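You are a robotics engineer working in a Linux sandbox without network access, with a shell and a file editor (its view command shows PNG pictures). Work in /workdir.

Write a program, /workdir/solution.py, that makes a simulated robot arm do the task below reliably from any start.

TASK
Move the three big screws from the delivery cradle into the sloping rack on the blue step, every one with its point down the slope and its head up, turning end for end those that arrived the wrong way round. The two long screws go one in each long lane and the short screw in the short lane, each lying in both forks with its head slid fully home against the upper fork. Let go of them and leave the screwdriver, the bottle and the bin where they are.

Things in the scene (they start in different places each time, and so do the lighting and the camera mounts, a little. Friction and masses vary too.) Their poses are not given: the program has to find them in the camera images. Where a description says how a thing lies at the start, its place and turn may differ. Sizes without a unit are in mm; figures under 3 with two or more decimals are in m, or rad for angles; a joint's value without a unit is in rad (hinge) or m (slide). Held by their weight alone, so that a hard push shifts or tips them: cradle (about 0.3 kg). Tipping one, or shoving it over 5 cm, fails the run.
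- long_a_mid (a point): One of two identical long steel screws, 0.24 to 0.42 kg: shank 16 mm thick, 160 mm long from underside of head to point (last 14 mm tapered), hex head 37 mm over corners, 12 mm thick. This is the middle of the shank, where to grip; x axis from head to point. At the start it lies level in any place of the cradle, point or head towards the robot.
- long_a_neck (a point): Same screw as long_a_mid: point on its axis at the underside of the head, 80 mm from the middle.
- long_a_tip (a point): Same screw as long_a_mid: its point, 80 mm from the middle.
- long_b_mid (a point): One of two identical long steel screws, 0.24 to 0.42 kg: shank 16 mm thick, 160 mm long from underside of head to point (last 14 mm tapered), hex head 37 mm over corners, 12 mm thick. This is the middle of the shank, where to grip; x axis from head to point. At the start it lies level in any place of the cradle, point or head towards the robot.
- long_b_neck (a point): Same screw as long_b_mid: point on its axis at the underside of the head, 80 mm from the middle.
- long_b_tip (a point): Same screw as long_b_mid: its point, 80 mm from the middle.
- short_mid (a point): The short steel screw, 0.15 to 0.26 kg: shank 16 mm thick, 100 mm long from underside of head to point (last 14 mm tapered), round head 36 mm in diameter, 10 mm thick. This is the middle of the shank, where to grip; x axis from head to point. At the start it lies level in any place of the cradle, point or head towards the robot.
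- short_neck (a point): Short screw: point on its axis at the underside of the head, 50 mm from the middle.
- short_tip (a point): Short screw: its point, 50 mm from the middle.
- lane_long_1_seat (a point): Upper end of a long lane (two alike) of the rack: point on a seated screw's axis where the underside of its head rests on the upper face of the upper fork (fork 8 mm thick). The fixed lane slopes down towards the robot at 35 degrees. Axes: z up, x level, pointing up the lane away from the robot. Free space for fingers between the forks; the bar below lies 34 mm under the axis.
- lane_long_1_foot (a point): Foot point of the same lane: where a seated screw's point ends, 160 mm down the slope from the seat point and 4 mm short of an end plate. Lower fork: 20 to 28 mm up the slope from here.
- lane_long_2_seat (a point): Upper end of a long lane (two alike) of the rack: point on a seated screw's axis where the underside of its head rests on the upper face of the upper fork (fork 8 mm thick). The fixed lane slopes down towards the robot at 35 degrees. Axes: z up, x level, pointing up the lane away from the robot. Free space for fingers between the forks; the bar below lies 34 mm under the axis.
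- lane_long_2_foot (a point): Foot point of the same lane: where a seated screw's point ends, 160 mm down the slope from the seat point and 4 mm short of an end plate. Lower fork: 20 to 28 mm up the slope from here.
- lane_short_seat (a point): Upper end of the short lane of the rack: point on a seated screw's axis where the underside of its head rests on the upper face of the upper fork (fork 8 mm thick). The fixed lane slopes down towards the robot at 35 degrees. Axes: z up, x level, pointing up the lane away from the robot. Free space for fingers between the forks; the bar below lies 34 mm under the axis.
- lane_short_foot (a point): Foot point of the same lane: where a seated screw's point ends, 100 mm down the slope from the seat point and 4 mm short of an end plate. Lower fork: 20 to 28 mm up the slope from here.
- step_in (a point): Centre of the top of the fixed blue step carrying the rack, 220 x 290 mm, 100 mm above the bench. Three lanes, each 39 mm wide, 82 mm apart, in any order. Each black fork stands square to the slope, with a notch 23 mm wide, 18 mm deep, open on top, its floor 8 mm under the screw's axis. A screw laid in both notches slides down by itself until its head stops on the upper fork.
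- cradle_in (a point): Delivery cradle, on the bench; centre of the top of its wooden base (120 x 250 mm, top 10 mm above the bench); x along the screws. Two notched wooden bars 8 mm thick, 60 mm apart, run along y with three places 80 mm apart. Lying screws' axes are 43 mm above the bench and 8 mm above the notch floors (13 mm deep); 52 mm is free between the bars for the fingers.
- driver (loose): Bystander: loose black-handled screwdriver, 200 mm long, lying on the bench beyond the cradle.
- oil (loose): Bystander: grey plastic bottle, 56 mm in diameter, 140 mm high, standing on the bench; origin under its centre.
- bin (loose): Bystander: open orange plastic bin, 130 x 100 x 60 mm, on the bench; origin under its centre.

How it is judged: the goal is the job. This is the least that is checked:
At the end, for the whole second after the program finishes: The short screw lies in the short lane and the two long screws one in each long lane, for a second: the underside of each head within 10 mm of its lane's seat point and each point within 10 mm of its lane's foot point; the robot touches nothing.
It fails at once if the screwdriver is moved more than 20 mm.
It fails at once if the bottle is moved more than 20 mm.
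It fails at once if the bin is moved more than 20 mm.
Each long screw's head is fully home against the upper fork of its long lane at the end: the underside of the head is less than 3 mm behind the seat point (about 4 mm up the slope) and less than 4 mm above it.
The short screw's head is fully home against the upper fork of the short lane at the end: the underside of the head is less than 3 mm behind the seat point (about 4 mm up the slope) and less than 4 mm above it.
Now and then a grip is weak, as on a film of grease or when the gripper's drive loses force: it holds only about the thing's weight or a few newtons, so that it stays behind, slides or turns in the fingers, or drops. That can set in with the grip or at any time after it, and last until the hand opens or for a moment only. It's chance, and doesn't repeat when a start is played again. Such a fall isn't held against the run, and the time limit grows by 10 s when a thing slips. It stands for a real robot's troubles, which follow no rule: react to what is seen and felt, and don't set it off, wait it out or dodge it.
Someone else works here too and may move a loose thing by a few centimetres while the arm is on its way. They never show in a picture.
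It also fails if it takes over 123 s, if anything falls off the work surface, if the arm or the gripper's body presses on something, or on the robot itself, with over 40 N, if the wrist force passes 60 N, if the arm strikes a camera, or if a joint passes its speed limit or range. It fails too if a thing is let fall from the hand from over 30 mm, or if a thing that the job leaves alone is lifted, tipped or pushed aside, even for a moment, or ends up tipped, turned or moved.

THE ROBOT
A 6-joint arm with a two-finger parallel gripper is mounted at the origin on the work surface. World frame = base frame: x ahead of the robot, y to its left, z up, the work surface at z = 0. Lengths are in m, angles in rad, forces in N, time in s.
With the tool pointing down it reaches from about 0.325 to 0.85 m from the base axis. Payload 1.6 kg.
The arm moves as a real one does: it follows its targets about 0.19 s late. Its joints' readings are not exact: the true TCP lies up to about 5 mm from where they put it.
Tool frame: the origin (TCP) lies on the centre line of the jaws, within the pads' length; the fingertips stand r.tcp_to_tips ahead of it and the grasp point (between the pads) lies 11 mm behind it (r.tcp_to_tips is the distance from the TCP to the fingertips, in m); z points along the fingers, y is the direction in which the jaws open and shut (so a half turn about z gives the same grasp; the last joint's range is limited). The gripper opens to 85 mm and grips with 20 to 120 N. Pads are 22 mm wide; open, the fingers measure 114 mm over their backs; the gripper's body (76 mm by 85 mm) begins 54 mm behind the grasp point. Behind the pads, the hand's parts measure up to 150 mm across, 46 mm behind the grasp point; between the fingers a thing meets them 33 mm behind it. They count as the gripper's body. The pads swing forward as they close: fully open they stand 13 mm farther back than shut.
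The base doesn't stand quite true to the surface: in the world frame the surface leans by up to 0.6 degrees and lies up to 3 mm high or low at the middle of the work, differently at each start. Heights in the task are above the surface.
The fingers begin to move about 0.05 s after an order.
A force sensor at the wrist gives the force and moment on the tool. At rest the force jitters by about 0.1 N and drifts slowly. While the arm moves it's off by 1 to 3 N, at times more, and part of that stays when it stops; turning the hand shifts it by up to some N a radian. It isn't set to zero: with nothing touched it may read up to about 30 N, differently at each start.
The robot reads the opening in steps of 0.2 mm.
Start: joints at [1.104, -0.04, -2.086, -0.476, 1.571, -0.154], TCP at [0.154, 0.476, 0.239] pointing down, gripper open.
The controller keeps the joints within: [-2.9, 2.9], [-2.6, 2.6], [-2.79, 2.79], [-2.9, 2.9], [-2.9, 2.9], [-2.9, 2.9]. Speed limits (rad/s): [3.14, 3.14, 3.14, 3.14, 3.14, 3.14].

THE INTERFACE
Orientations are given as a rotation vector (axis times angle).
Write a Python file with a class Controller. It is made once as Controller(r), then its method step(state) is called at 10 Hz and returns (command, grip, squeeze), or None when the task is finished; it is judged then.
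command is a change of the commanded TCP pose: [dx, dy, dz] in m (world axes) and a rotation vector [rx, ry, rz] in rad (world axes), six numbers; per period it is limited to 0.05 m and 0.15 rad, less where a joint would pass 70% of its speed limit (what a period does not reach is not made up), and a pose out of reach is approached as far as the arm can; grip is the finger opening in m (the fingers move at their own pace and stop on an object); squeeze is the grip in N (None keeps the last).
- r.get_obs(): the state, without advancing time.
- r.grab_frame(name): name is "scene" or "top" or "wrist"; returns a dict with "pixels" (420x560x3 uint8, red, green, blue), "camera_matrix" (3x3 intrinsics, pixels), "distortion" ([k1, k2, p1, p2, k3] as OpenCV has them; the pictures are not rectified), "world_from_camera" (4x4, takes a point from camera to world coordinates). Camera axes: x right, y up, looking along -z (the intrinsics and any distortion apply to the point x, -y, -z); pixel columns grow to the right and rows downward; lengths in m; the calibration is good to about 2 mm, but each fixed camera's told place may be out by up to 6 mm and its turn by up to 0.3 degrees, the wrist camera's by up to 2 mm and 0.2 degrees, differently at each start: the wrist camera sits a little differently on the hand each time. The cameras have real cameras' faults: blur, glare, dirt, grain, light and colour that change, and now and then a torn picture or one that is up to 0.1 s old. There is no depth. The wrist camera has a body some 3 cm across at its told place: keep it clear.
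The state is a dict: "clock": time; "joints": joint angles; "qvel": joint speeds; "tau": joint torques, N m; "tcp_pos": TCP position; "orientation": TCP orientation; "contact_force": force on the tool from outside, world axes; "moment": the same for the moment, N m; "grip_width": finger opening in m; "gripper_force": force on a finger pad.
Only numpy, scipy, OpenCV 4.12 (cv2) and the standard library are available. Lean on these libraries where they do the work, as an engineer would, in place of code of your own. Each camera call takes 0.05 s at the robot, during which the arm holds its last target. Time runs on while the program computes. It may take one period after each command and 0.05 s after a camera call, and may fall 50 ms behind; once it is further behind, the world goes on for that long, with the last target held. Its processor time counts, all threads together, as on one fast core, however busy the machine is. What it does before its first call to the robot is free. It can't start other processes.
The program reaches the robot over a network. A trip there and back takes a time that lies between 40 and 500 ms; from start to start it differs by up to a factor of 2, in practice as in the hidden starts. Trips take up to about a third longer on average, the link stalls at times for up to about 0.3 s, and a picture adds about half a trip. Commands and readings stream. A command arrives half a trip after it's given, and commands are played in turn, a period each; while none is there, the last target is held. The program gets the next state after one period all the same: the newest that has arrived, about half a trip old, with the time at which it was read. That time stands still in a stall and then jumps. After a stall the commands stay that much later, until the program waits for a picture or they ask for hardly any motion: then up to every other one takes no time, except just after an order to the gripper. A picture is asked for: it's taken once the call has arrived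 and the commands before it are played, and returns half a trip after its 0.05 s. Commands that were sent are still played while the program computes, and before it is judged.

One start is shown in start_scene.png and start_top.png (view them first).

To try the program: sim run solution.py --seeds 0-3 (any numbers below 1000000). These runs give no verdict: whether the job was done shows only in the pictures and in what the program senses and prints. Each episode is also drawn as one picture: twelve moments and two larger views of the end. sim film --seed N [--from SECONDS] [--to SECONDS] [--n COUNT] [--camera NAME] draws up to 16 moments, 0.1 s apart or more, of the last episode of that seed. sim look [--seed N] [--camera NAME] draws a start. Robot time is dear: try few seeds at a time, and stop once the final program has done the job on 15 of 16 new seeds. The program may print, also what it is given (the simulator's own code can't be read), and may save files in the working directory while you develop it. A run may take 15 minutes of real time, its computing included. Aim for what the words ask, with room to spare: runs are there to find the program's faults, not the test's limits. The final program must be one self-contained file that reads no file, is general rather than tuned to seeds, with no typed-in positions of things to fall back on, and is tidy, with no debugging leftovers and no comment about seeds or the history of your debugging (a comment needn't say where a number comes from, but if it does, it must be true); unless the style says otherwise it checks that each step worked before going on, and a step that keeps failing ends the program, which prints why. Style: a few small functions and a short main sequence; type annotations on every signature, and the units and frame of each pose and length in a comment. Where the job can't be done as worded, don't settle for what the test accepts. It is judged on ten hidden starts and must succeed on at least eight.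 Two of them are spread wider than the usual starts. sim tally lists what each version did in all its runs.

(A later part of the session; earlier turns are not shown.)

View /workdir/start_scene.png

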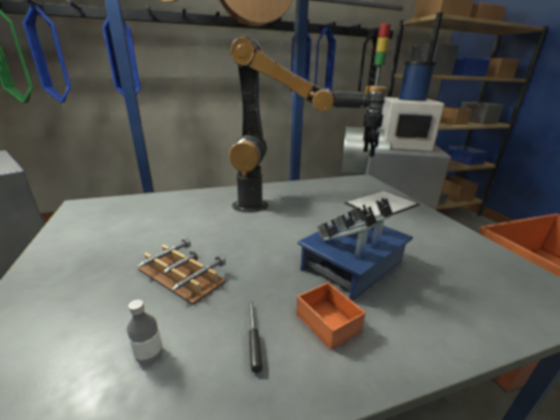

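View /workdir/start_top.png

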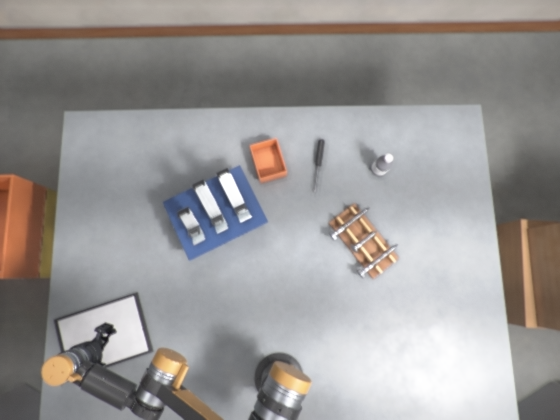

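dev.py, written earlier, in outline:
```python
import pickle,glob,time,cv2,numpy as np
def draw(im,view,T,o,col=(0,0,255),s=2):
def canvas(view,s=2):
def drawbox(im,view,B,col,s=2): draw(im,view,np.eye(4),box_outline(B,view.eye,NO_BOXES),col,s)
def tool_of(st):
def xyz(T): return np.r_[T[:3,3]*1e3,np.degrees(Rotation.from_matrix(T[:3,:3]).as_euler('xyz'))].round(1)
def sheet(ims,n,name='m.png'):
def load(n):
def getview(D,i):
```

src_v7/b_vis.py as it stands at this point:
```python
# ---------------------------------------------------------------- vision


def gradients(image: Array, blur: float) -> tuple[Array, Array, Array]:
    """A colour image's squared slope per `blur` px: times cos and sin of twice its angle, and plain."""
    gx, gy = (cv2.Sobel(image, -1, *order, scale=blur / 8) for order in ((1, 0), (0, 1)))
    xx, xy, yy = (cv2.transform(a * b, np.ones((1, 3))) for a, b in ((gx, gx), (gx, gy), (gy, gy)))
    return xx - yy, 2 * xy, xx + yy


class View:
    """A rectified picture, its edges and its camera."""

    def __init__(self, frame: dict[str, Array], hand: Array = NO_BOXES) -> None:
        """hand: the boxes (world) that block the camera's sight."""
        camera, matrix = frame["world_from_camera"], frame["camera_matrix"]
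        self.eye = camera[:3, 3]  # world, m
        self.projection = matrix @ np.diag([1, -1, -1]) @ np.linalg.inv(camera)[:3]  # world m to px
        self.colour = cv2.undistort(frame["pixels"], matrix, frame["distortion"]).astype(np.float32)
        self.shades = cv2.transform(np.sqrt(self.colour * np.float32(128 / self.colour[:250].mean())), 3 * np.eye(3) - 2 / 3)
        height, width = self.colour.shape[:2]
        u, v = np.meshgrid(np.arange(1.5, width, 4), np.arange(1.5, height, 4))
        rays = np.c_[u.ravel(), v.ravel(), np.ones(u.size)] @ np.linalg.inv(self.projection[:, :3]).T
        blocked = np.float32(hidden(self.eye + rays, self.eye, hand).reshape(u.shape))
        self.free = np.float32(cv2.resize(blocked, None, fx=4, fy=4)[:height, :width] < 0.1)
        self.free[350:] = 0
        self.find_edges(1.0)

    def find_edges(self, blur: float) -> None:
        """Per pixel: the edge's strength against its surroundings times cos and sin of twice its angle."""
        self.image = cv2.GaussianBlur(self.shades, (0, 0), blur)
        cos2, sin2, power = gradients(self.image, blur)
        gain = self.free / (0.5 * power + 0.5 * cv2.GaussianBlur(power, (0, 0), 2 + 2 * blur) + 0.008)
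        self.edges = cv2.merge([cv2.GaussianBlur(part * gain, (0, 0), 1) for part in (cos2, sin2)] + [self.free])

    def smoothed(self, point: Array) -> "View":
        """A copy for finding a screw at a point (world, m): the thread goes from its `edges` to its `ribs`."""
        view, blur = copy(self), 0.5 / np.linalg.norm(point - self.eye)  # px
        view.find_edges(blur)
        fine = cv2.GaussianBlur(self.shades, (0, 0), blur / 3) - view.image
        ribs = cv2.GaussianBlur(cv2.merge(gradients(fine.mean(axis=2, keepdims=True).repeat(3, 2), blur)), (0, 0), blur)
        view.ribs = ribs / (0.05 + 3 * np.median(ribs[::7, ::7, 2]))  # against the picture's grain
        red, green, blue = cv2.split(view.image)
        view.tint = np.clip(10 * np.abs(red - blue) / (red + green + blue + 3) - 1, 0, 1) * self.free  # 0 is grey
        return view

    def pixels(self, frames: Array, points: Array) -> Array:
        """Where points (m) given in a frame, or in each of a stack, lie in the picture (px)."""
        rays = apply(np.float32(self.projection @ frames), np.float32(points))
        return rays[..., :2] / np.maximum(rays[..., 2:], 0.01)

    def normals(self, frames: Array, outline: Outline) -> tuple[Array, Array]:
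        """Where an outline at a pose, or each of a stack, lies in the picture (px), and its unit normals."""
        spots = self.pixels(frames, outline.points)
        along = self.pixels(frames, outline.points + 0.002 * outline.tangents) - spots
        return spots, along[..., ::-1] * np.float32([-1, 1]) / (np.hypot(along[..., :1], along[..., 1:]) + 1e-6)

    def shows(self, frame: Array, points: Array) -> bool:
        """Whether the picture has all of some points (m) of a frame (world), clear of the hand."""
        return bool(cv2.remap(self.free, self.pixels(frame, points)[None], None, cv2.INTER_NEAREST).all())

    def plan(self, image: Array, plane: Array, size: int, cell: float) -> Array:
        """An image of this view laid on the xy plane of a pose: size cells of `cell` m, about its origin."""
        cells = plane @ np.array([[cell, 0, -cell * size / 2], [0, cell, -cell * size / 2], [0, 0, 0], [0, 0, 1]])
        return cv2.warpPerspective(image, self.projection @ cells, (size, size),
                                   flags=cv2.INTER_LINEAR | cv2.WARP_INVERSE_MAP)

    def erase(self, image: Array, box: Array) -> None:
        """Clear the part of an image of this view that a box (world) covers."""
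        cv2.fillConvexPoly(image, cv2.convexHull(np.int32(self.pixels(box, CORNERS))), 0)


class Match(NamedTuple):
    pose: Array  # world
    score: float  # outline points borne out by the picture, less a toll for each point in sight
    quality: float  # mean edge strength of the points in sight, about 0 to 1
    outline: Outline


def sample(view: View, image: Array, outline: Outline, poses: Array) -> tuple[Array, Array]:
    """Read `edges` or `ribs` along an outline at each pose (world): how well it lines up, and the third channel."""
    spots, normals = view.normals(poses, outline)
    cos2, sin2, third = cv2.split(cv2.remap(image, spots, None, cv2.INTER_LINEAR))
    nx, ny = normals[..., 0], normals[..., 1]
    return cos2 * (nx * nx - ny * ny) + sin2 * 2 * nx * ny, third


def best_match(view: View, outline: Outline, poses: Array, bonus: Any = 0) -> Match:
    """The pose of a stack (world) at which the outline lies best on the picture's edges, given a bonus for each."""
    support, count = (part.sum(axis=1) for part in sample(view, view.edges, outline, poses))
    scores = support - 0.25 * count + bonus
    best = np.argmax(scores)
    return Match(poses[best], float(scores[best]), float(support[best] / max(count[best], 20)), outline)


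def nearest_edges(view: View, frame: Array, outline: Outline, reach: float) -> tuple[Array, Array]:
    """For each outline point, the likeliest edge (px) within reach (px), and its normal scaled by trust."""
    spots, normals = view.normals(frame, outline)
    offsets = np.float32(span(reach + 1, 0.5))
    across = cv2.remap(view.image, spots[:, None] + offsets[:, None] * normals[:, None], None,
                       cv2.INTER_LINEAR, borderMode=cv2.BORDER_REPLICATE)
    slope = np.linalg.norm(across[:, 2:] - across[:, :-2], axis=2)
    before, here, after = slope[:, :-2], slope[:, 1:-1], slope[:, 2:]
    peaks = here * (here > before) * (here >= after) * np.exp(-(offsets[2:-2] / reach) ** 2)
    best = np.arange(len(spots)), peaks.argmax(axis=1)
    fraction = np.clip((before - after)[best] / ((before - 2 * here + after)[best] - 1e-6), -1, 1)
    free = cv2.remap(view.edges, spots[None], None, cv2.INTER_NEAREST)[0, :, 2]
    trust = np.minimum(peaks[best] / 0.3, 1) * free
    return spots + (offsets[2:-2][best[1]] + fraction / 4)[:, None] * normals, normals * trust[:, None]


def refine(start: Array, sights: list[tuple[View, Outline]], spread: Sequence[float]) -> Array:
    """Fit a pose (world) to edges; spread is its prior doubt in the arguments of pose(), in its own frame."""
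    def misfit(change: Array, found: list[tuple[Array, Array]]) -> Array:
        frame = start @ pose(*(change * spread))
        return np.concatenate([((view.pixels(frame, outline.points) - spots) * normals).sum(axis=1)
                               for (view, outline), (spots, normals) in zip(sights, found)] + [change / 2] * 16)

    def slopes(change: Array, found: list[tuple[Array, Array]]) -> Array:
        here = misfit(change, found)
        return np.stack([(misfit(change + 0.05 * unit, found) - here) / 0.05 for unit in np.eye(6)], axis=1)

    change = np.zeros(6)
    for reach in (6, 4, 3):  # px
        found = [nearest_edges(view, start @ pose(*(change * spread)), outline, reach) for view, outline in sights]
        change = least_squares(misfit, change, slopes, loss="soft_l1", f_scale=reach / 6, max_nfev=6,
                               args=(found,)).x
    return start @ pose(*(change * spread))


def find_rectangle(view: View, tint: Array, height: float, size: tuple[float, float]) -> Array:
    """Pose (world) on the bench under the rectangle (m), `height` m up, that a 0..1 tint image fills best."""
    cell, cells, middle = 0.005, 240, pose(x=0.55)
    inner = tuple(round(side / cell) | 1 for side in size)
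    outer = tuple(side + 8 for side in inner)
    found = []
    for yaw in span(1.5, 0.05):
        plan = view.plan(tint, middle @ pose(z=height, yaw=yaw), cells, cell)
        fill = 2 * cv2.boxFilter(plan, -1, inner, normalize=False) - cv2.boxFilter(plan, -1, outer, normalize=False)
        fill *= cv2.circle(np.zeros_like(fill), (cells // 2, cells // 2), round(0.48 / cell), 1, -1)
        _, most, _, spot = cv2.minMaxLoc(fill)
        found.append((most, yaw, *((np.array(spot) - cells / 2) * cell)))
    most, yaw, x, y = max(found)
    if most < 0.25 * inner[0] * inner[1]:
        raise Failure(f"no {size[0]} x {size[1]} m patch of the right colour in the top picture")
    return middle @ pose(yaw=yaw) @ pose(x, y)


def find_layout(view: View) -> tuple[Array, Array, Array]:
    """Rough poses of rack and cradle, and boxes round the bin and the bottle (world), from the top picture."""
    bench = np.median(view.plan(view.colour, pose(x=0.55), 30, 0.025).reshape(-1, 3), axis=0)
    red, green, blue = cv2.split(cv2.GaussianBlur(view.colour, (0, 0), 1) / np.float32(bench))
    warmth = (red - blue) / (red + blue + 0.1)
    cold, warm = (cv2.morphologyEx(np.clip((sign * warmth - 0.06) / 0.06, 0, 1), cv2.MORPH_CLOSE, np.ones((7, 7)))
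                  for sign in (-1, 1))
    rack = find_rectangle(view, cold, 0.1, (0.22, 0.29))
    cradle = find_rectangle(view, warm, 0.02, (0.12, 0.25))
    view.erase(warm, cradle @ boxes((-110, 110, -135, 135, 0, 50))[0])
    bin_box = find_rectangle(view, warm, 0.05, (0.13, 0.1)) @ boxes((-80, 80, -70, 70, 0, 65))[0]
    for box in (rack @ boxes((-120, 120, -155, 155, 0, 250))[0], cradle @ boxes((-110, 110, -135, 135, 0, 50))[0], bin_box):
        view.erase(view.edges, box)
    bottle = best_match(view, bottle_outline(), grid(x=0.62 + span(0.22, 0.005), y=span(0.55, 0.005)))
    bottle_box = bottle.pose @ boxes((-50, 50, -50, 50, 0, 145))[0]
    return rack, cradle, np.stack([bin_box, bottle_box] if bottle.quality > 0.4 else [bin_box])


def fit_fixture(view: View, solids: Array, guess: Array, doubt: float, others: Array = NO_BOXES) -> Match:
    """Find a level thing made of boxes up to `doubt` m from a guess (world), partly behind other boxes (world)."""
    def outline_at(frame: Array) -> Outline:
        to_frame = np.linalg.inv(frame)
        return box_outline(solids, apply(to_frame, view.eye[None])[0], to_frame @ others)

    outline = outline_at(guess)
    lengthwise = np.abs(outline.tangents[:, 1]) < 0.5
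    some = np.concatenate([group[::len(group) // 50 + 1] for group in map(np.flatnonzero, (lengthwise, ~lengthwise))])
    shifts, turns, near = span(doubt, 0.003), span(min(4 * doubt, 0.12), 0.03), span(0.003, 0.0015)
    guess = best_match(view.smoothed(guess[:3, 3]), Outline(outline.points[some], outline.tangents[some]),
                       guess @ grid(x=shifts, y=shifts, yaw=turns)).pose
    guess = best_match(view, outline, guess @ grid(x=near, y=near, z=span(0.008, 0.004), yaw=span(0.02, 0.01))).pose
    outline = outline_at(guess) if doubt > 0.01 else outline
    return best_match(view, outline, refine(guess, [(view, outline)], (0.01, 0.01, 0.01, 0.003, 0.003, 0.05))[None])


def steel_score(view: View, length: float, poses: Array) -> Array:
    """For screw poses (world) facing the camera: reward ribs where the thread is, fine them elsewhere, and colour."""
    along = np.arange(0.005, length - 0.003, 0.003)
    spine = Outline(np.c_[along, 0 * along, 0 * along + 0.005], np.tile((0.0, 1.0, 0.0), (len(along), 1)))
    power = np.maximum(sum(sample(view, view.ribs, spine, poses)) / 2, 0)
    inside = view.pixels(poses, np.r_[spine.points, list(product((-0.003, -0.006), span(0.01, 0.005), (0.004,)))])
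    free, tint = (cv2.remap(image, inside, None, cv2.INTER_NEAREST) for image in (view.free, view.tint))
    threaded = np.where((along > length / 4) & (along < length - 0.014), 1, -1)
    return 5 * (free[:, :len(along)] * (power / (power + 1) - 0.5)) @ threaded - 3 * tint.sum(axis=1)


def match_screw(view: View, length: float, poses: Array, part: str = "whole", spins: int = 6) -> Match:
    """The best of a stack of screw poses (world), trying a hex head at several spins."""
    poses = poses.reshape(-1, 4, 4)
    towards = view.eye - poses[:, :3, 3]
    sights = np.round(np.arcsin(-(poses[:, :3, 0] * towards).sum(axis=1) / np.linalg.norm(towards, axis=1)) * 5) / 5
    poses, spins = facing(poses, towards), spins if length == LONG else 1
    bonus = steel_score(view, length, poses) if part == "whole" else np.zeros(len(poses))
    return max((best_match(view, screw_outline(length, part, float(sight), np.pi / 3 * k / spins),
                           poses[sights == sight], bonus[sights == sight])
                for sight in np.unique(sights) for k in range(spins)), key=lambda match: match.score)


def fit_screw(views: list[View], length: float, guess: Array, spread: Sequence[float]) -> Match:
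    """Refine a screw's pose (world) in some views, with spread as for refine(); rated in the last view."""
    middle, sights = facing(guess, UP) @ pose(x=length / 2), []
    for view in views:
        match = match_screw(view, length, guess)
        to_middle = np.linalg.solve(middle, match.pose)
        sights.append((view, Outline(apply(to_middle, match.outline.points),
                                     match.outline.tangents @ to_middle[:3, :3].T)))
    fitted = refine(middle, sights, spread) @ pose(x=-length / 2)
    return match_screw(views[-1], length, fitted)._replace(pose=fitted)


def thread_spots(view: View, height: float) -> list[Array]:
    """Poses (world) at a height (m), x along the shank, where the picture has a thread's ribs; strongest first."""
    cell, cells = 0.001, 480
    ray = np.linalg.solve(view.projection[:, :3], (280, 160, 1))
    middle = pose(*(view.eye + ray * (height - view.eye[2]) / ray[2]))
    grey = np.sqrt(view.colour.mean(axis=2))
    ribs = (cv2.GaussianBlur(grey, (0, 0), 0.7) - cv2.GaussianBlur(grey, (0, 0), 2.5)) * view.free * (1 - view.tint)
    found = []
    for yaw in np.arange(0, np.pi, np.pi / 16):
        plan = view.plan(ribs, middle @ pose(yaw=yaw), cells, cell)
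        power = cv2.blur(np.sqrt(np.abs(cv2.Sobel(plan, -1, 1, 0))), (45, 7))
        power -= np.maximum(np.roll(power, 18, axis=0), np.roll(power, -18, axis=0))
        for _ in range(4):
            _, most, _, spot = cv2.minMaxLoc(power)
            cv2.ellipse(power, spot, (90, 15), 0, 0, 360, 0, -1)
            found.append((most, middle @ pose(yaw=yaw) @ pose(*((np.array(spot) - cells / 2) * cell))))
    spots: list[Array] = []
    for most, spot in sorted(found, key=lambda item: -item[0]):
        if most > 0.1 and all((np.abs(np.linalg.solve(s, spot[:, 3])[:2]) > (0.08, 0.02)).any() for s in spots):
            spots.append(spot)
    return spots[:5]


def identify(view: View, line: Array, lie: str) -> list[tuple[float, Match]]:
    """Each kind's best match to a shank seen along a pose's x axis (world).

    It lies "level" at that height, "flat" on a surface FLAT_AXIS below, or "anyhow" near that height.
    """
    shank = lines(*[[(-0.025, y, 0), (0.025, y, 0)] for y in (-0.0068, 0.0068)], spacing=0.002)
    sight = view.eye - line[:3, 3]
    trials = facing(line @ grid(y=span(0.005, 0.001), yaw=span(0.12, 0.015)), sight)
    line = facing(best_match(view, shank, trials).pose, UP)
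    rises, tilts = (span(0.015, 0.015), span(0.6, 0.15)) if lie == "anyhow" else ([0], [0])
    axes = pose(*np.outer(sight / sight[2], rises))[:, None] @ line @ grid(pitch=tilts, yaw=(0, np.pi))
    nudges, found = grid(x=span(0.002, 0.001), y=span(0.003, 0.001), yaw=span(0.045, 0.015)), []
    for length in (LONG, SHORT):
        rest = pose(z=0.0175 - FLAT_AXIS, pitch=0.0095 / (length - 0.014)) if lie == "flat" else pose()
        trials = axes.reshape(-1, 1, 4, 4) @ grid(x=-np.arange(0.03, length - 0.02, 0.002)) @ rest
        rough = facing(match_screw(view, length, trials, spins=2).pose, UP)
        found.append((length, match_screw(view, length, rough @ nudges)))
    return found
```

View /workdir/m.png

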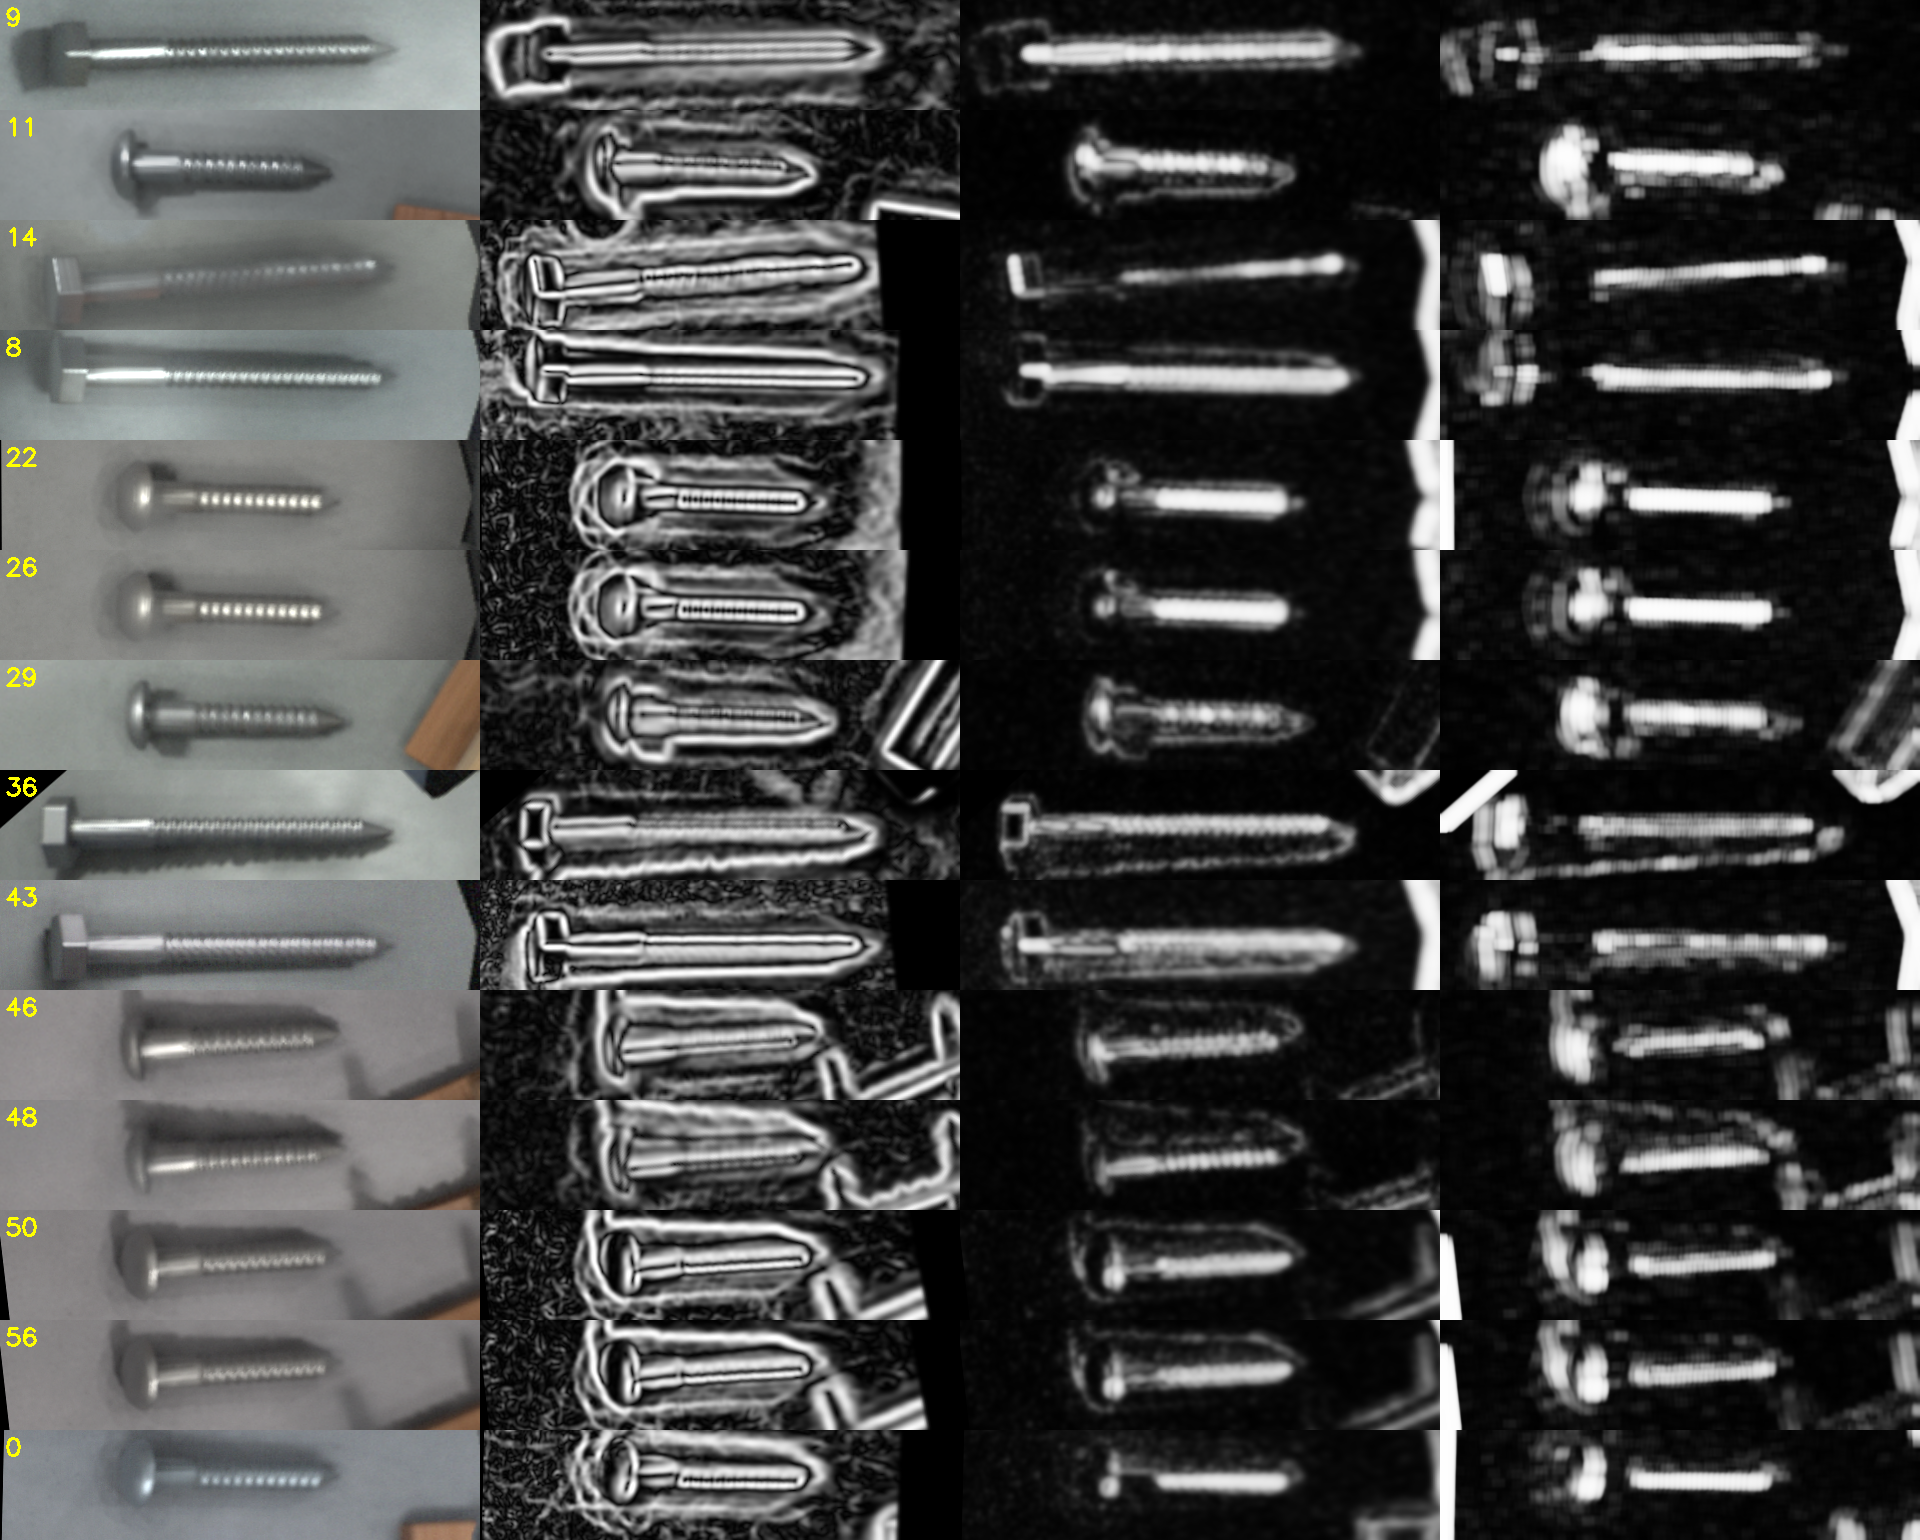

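```bash
cd /workdir && export OMP_NUM_THREADS=1 OPENBLAS_NUM_THREADS=1 && python3 - <<'E'
import re
s=open('src/b_vis.py').read()
a=s.index('def steel_score');b=s.index('def match_screw')
s=s[:a]+'''def ribbing(view: View, points: Array, poses: Array) -> Array:
    """How strong, 0 to 1, the fine edges across the x axis are at points (m) of each of a stack of poses (world)."""
    across = Outline(points, np.tile((0.0, 1.0, 0.0), (len(points), 1)))
    power = np.maximum(sum(sample(view, view.ribs, across, poses)) / 2, 0)
    return power / (power + 1)


def steel_score(view: View, length: float, poses: Array) -> Array:
    """For screw poses (world) facing the camera: reward crisp edges on head and thread, fine them elsewhere, and colour.

    Shadows, which can pass for an outline, have no crisp edges.
    """
    along = np.arange(0.005, length - 0.003, 0.003)
    spine = np.c_[along, 0 * along, 0 * along + 0.005]
    head = np.array(list(product((0, -0.003, -0.006, -0.009), span(0.01, 0.005), (0.012,))))
    free, tint = (cv2.remap(image, view.pixels(poses, np.r_[spine, head[5:15] - 0.008 * UP]), None, cv2.INTER_NEAREST)
                  for image in (view.free, view.tint))
    threaded = np.where((along > length / 4) & (along < length - 0.014), 1, -1)
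    thread = (free[:, :len(along)] * (ribbing(view, spine, poses) - 0.5)) @ threaded
    crisp = np.minimum(ribbing(view, head, poses).mean(axis=1) / HC, 1)
    return 5 * thread + HW * free[:, len(along):].mean(axis=1) * (crisp - 1) - 3 * tint.sum(axis=1)

import os
HC,HW=float(os.environ.get('HC',.2)),float(os.environ.get('HW',30))

'''+s[b:]
s=s.replace('''    ribs = (cv2.GaussianBlur(grey, (0, 0), 0.7) - cv2.GaussianBlur(grey, (0, 0), 2.5)) * view.free * (1 - view.tint)
''','''    ribs = (cv2.GaussianBlur(grey, (0, 0), 0.7) - cv2.GaussianBlur(grey, (0, 0), 2.5)) * view.free * (1 - view.tint)
    grain = np.median(np.abs(ribs[ribs != 0]))
''').replace('''        power = cv2.blur(np.sqrt(np.abs(cv2.Sobel(plan, -1, 1, 0))), (45, 7))
        power -= np.maximum(np.roll(power, 18, axis=0), np.roll(power, -18, axis=0))
''','''        power = cv2.blur((plan - cv2.blur(plan, (7, 1))) ** 2, (5, 5))
        power = cv2.blur(power / (power + float(os.environ.get('G',10)) * grain ** 2), (55, 5))
        power -= (np.roll(power, 18, axis=0) + np.roll(power, -18, axis=0)) / 2
''')
s=s.replace('''    line = facing(best_match(view, shank, trials).pose, UP)
''','''    thread = ribbing(view, np.c_[span(0.024, 0.003), np.zeros(17), np.full(17, 0.005)], trials).sum(axis=1)
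    line = facing(best_match(view, shank, trials, float(os.environ.get('TW',3)) * thread).pose, UP)
''').replace("yaw=span(0.12, 0.015)), sight)","yaw=span(0.18, 0.015)), sight)")
open('src/b_vis.py','w').write(s)
E
python3 t16.py scan track
```

```text
3 0.16 OK  0.16 [ 0.2 -2.1  1.4] 143 0.54 0.35 spots [array([  31.2,   -0.4, -177.8])]
4 0.1 OK  0.1 [ 2.3  2.3 -1.6] 69 0.58 0.55 spots [array([  -5.4,    4.9, -178.2])]
5 0.1 OK  0.1 [-0.7 -1.2  1.8] 75 0.52 0.36 spots [array([  10.6,    0.1, -178.2])]
7 0.16 OK  0.16 [-1.7 -1.7  0.1] 128 0.54 0.35 spots [array([  25.6,   -2.4, -177.3])]
9 0.16 OK  0.16 [ 1.2  0.5 -2.6] 131 0.51 0.23 spots [array([ -4.6,  -1.1, 179.1])]
10 0.16 OK  0.16 [-6.9  2.9  0.8] 165 0.73 0.74 spots [array([-22.7,   0.8, 179.1]), array([ 68.1,   0.3, 179.1])]
11 0.1 OK  0.1 [-7.1 -2.6  2.2] 82 0.49 0.31 spots [array([ 5.3, -0.1, -3.8])]
13 0.16 OK  0.16 [-10.5  -1.9  -3.6] 148 0.52 0.35 spots [array([ -4.3,  -1.3, 178.1]), array([ -91.1,    0.7, -159.4])]
21 0.1 OK  0.1 [-0.7 -1.1 -0.4] 80 0.5 0.32 spots [array([ 7.7,  0.6, -3. ])]
22 0.1 OK  0.1 [ 0.1 -0.2 -0.3] 86 0.61 0.57 spots [array([13. ,  2.5,  8.4])]
23 0.1 OK  0.1 [-1.8 -0.6 -0.3] 112 0.78 0.85 spots [array([9.9, 1.1, 8.4])]
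24 0.1 OK  0.1 [10.9 -0.8  1.4] 79 0.54 0.41 spots [array([11.8,  2.2,  8.4]), array([10.8, 63.7, 64.7])]
25 0.1 OK  0.1 [-5.6 -2.2  2.3] 89 0.54 0.37 spots [array([ 5.5, -0.1,  8.4])]
29 0.1 OK  0.1 [ 2.4 -1.7  3.2] 85 0.51 0.27 spots [array([ 11.7,   0. , 179. ])]
32 0.1 OK  0.1 [2.8 0.8 5.9] 85 0.51 0.27 spots [array([  12. ,    3. , -178.3])]
33 0.1 BAD 0.1 [6.  7.7 3.4] 101 0.71 0.44 spots [array([  13.3,    5.1, -178.3]), array([ -48. ,  -17.8, -121.9])]
34 0.1 OK  0.1 [ 2.5 -1.7  4.2] 87 0.53 0.3 spots [array([   8.7,    1.1, -178.3])]
36 0.16 OK  0.16 [-5.1 -2.4  3.2] 133 0.54 0.32 spots [array([ -23.8,   -2.7, -175. ]), array([-71.3,  14.1, 117.4])]
37 0.16 OK  0.16 [-1.3  0.6  1.5] 134 0.64 0.44 spots [array([  -4.3,    3.6, -175. ])]
40 0.16 OK  0.16 [-4.2 -0.2  0.5] 122 0.52 0.43 spots [array([-20.1,   0.6,   3.1])]
42 0.16 OK  0.16 [-4.2  4.1 -0.2] 129 0.53 0.39 spots [array([-20.1,   6.2,   2.3])]
46 0.1 OK  0.1 [-0.4 -0.2 -2.5] 69 0.49 0.34 spots [array([ 5.5, -2.2, -8.6])]
47 0.1 OK  0.1 [-1.4  1.2 -0.7] 84 0.6 0.54 spots [array([-8.4,  0. , -8.6])]
48 0.1 BAD 0.1 [ 1.8  4.  -5. ] 70 0.41 0.23 spots [array([ 4. ,  2.5, -8.6])]
52 0.1 OK  0.1 [-0.4 -0.2 -3.3] 62 0.48 0.32 spots [array([ 4.4, -2.3, -8.6])]
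53 0.1 OK  0.1 [-2.   1.6  0.1] 79 0.6 0.53 spots [array([-7.2, -1.4, -8.6])]
54 0.1 BAD 0.1 [ 2.   4.5 -5.9] 72 0.41 0.22 spots [array([ 3. ,  2.6, -8.6])]
58 0.1 OK  0.1 [-0.4 -0.1 -1.6] 66 0.52 0.38 spots [array([ 1.4, -2.7, -8.6])]
25 28
bench 8 23822_27473 0.16 [-0.1 -4.6  1.4] 103 0.39
bench 14 23852_27475 0.16 [-3.9 -3.7 -3.8] 85 0.57
bench 26 24328_14962 0.1 [-0.2  3.7  3.9] 82 0.55
bench 30 24334_14959 0.1 [0.2 5.  1.5] 89 0.75
bench 43 24344_14958 0.16 [ 0.2  4.6 -1.9] 121 0.56
bench 50 24331 0.1 [ 3.1  2.1 -2.9] 66 0.51
bench 56 24331 0.1 [ 3.1  2.  -2.6] 66 0.52
bench 20 min score [66. 66. 74. 78.]
cradle 1 22579_7850 0.16 [0.2 4.5 3. ] 167 0.62
cradle 13 22948_11848 0.16 [0.2 2.9 2.5] 162 0.8
cradle 18 23010_15279 0.16 [11.3 -0.   0.1] 107 0.85
cradle 24 23038_15015 0.1 [  6.7  -0.1 178.1] 147 0.92
cradle 25 23038_15015 0.1 [  4.5  -0.1 178.1] 143 0.89
cradle 26 23038_15015 0.1 [  4.5  -0.2 178.4] 145 0.91
cradle 27 23038_15015 0.1 [  4.   -0.  178.3] 143 0.9
cradle 83 min score [56. 72. 89. 89.]
```

```bash
cd /workdir && export OMP_NUM_THREADS=1 OPENBLAS_NUM_THREADS=1 && cat > t18.py <<'E'
from dev import *
import dev,os
ev=[]
dev.DBG=lambda tag,**k:ev.append((tag,k))
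H=[];M=[]
for f in sorted(glob.glob('d/r*.pkl')):
    n=os.path.basename(f)[1:-4]
    if n.startswith('24346'): continue
    D=load(n)
    try: sc=Scene(*find_layout(View(D['fr'][1])));find_rack(sc,getview(D,2)[0])
    except Exception as e: print(n,e);continue
    if len(D['fr'])<4: continue
    v=getview(D,3)[0];ev.clear();scan(sc,v,False)
    c=[k for t,k in ev if t=='cand']
    out=[]
    for s in sc.loose:
        me=[k for k in c if k['fit'].pose is s.pose][0]
        other=[k for k in c if k is not me and abs(np.linalg.solve(s.pose,k['fit'].pose)[1,3])<.02]
        vs=v.smoothed(v.eye*(1,1,0)+.043*UP);mid=facing(s.pose,UP)@pose(x=s.length/2)
        rev=match_screw(vs,s.length,mid@grid(x=span(.03,.002),y=span(.002,.001),yaw=[np.pi])@pose(x=-s.length/2))
        out.append(f"{s.length} dir{np.linalg.solve(sc.cradle,s.pose)[0,0]:+.0f} {me['fit'].score:.0f}/{max([k['fit'].score for k in other]):.0f}/{rev.score:.0f} h{me['head']:.2f}")
    print(n,len(sc.loose),out)
    for t,tag,i,k in D['ev']:
        if tag=='home' and isinstance(k['fit'],tuple):
            vv=getview(D,i)[0].smoothed(k['seat'][:3,3]);H.append((k['length'],round(k['fit'][1]),round(match_screw(vv,k['length'],k['fit'][0]).score)))
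H=np.array(H);print('home: worst drops',H[np.argsort(H[:,2]-H[:,1])[:10]].tolist());print('lowest true',sorted(H[H[:,1]>45].tolist(),key=lambda a:a[2])[:8])
E
python3 t18.py
```

```text
22529_7849 3 ['0.16 dir+1 181/74/107 h0.71', '0.16 dir+1 175/70/116 h0.54', '0.1 dir+1 115/76/96 h0.54']
22579_7850 3 ['0.16 dir+1 180/81/95 h0.63', '0.16 dir+1 172/78/107 h0.48', '0.1 dir+1 116/64/78 h0.63']
22591_7851 3 ['0.16 dir+1 172/69/100 h0.58', '0.16 dir+1 156/69/73 h0.72', '0.1 dir+1 105/51/85 h0.49']
22945_11851 3 ['0.16 dir+1 178/70/107 h0.56', '0.16 dir+1 170/68/92 h0.57', '0.1 dir+1 116/55/90 h0.58']
22947_11847 3 ['0.16 dir+1 190/68/94 h0.76', '0.16 dir+1 175/65/87 h0.61', '0.1 dir+1 123/66/83 h0.65']
22948_11848 3 ['0.16 dir+1 178/67/108 h0.56', '0.16 dir+1 164/68/98 h0.58', '0.1 dir+1 109/57/86 h0.54']
22953_11849 3 ['0.16 dir+1 175/69/107 h0.52', '0.16 dir+1 157/65/80 h0.64', '0.1 dir+1 107/65/82 h0.54']
23010_15279 3 ['0.16 dir+1 146/66/81 h0.47', '0.16 dir+1 141/63/79 h0.38', '0.1 dir+1 110/49/78 h0.54']
23038_15015 3 ['0.16 dir+1 179/79/102 h0.64', '0.16 dir+1 166/76/91 h0.66', '0.1 dir+1 95/56/72 h0.38']
23485_21711 3 ['0.16 dir+1 182/66/104 h0.69', '0.16 dir+1 175/67/103 h0.55', '0.1 dir+1 113/66/96 h0.55']
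23489_21710 3 ['0.16 dir+1 172/85/95 h0.63', '0.16 dir+1 171/65/98 h0.59', '0.1 dir+1 102/64/73 h0.39']
23505_21710 3 ['0.16 dir+1 172/85/95 h0.63', '0.16 dir+1 171/65/98 h0.59', '0.1 dir+1 102/64/73 h0.39']
23816_27472 3 ['0.16 dir+1 178/59/130 h0.63', '0.16 dir+1 171/65/118 h0.73', '0.1 dir+1 119/64/86 h0.61']
23822_27473 3 ['0.16 dir+1 168/69/98 h0.57', '0.16 dir+1 158/78/87 h0.60', '0.1 dir+1 106/63/71 h0.48']
23835_27471 3 ['0.16 dir+1 161/57/87 h0.51', '0.16 dir+1 161/65/100 h0.56', '0.1 dir+1 99/73/79 h0.53']
23852_27475 3 ['0.16 dir+1 168/75/105 h0.57', '0.16 dir+1 143/70/81 h0.61', '0.1 dir+1 111/66/88 h0.63']
24016_2963 3 ['0.16 dir+1 180/61/106 h0.61', '0.16 dir+1 173/69/93 h0.64', '0.1 dir+1 126/59/82 h0.58']
24021_2964 3 ['0.16 dir+1 174/82/97 h0.63', '0.16 dir+1 170/72/99 h0.62', '0.1 dir+1 107/52/74 h0.53']
24023_2957 3 ['0.16 dir+1 173/84/124 h0.55', '0.16 dir+1 167/77/114 h0.51', '0.1 dir+1 121/69/71 h0.72']
24023_2962 3 ['0.16 dir+1 167/86/92 h0.55', '0.16 dir+1 163/79/90 h0.54', '0.1 dir+1 104/62/79 h0.54']
24074_6256 3 ['0.16 dir+1 180/71/100 h0.61', '0.16 dir+1 167/75/93 h0.51', '0.1 dir+1 103/68/83 h0.44']
24075_5949 3 ['0.16 dir+1 133/59/36 h0.75', '0.1 dir+1 88/17/48 h0.59', '0.16 dir+1 86/40/7 h0.55']
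24077_6516 3 ['0.16 dir+1 194/85/111 h0.65', '0.16 dir+1 170/98/135 h0.28', '0.1 dir+1 116/69/92 h0.46']
24079_6513 3 ['0.16 dir+1 178/72/119 h0.62', '0.16 dir+1 165/63/98 h0.58', '0.1 dir+1 121/70/102 h0.64']
24328_14962 3 ['0.16 dir+1 164/78/119 h0.57', '0.16 dir+1 162/73/89 h0.63', '0.1 dir+1 116/72/95 h0.60']
24331_14961 3 ['0.16 dir+1 192/87/97 h0.76', '0.16 dir+1 175/66/97 h0.56', '0.1 dir+1 114/59/93 h0.60']
24334_14959 3 ['0.16 dir+1 186/77/106 h0.60', '0.16 dir+1 174/74/130 h0.46', '0.1 dir+1 132/82/112 h0.66']
24344_14958 3 ['0.16 dir+1 157/60/93 h0.50', '0.16 dir+1 154/75/89 h0.55', '0.1 dir+1 112/63/69 h0.57']
home: worst drops [[0.1, 83.0, 83.0], [0.16, 177.0, 177.0], [0.16, 195.0, 195.0], [0.1, 101.0, 101.0], [0.16, 1.0, 1.0], [0.16, 177.0, 177.0], [0.1, 111.0, 111.0], [0.16, 5.0, 5.0], [0.16, 162.0, 162.0], [0.1, 88.0, 88.0]]
lowest true [[0.1, 51.0, 51.0], [0.1, 54.0, 54.0], [0.1, 72.0, 72.0], [0.1, 77.0, 77.0], [0.1, 79.0, 79.0], [0.1, 81.0, 81.0], [0.1, 82.0, 82.0], [0.1, 83.0, 83.0]]
```

```bash
cd /workdir && export OMP_NUM_THREADS=1 OPENBLAS_NUM_THREADS=1 && cat > t19.py <<'E'
from dev import *
import dev,os
dev.DBG=lambda *a,**k:None
ims=[]
def add(v,T=None,L=None):
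    im=np.uint8(v.colour[...,::-1]).copy()
    if T is not None: drawscrew(im,v,T,L)
    ims.extend([im,cv2.cvtColor(np.uint8(v.tint*255),8)])
add(getview(load('24075'),3)[0].smoothed(np.array([.5,-.2,.04])))
for f in sorted(glob.glob('d/r*.pkl')):
    n=os.path.basename(f)[1:-4];D=load(n)
    if len(D['fr'])>3:
        v=getview(D,3)[0];s=v.smoothed(v.eye*(1,1,0));r,g,b=cv2.split(s.image[:250]);print(n[:5],round(float(np.median(10*(r-b)/(r+g+b+3))),2),end='; ')
    for t,tag,i,k in D['ev']:
        if tag=='home' and isinstance(k['fit'],tuple) and 45<k['fit'][1]<73:
            v=getview(D,i)[0].smoothed(k['seat'][:3,3]);add(v,k['fit'][0],k['length']);print('\n',n,i,k['fit'][1:],steel_score(v,k['length'],facing(k['fit'][0],v.eye-k['fit'][0][:3,3])[None]))
sheet(ims,4)
E
python3 t19.py
```

View /workdir/m.png

```text
22529 -0.33; 22579 -0.21; 22591 0.09; 
 22591_7851 11 (51.47636413574219, 0.651864767074585) [87.4663]

 22591_7851 15 (63.61814880371094, 0.6857407689094543) [104.4775]
22945 -0.2; 22947 -0.1; 
 22947_11847 7 (46.951560974121094, 0.7014573216438293) [45.0727]

 22947_11847 11 (71.53411865234375, 0.6809284090995789) [97.4459]
22948 -0.18; 
 22948_11848 7 (69.95440673828125, 0.6714121103286743) [100.6746]
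22953 -0.24; 
 22953_11849 7 (58.70549011230469, 0.8144758939743042) [52.7524]
23010 -0.7; 
 23010_15279 10 (54.56602478027344, 0.5929803252220154) [102.845]

 23010_15279 14 (55.29978942871094, 0.7817287445068359) [50.3124]

 23010_15279 18 (69.13248443603516, 0.6664607524871826) [99.9425]
23038 0.02; 23485 -0.34; 23489 0.02; 23505 0.02; 23816 0.75; 23822 -0.25; 23835 -0.19; 23852 0.0; 
 23852_27475 17 (50.665426313877106, 0.45844948291778564) [27.736]

 23852_27475 19 (53.516431361436844, 0.48037293553352356) [28.1754]
24016 -0.07; 24021 0.18; 24023 -0.3; 24023 -0.3; 24074 0.46; 24075 -0.06; 24077 -0.18; 24079 0.11; 24328 0.1; 
 24328_14962 15 (72.30603581666946, 0.507583737373352) [42.9415]
24331 0.1; 24334 -0.01; 24344 -0.12; 24346 -0.12;
```

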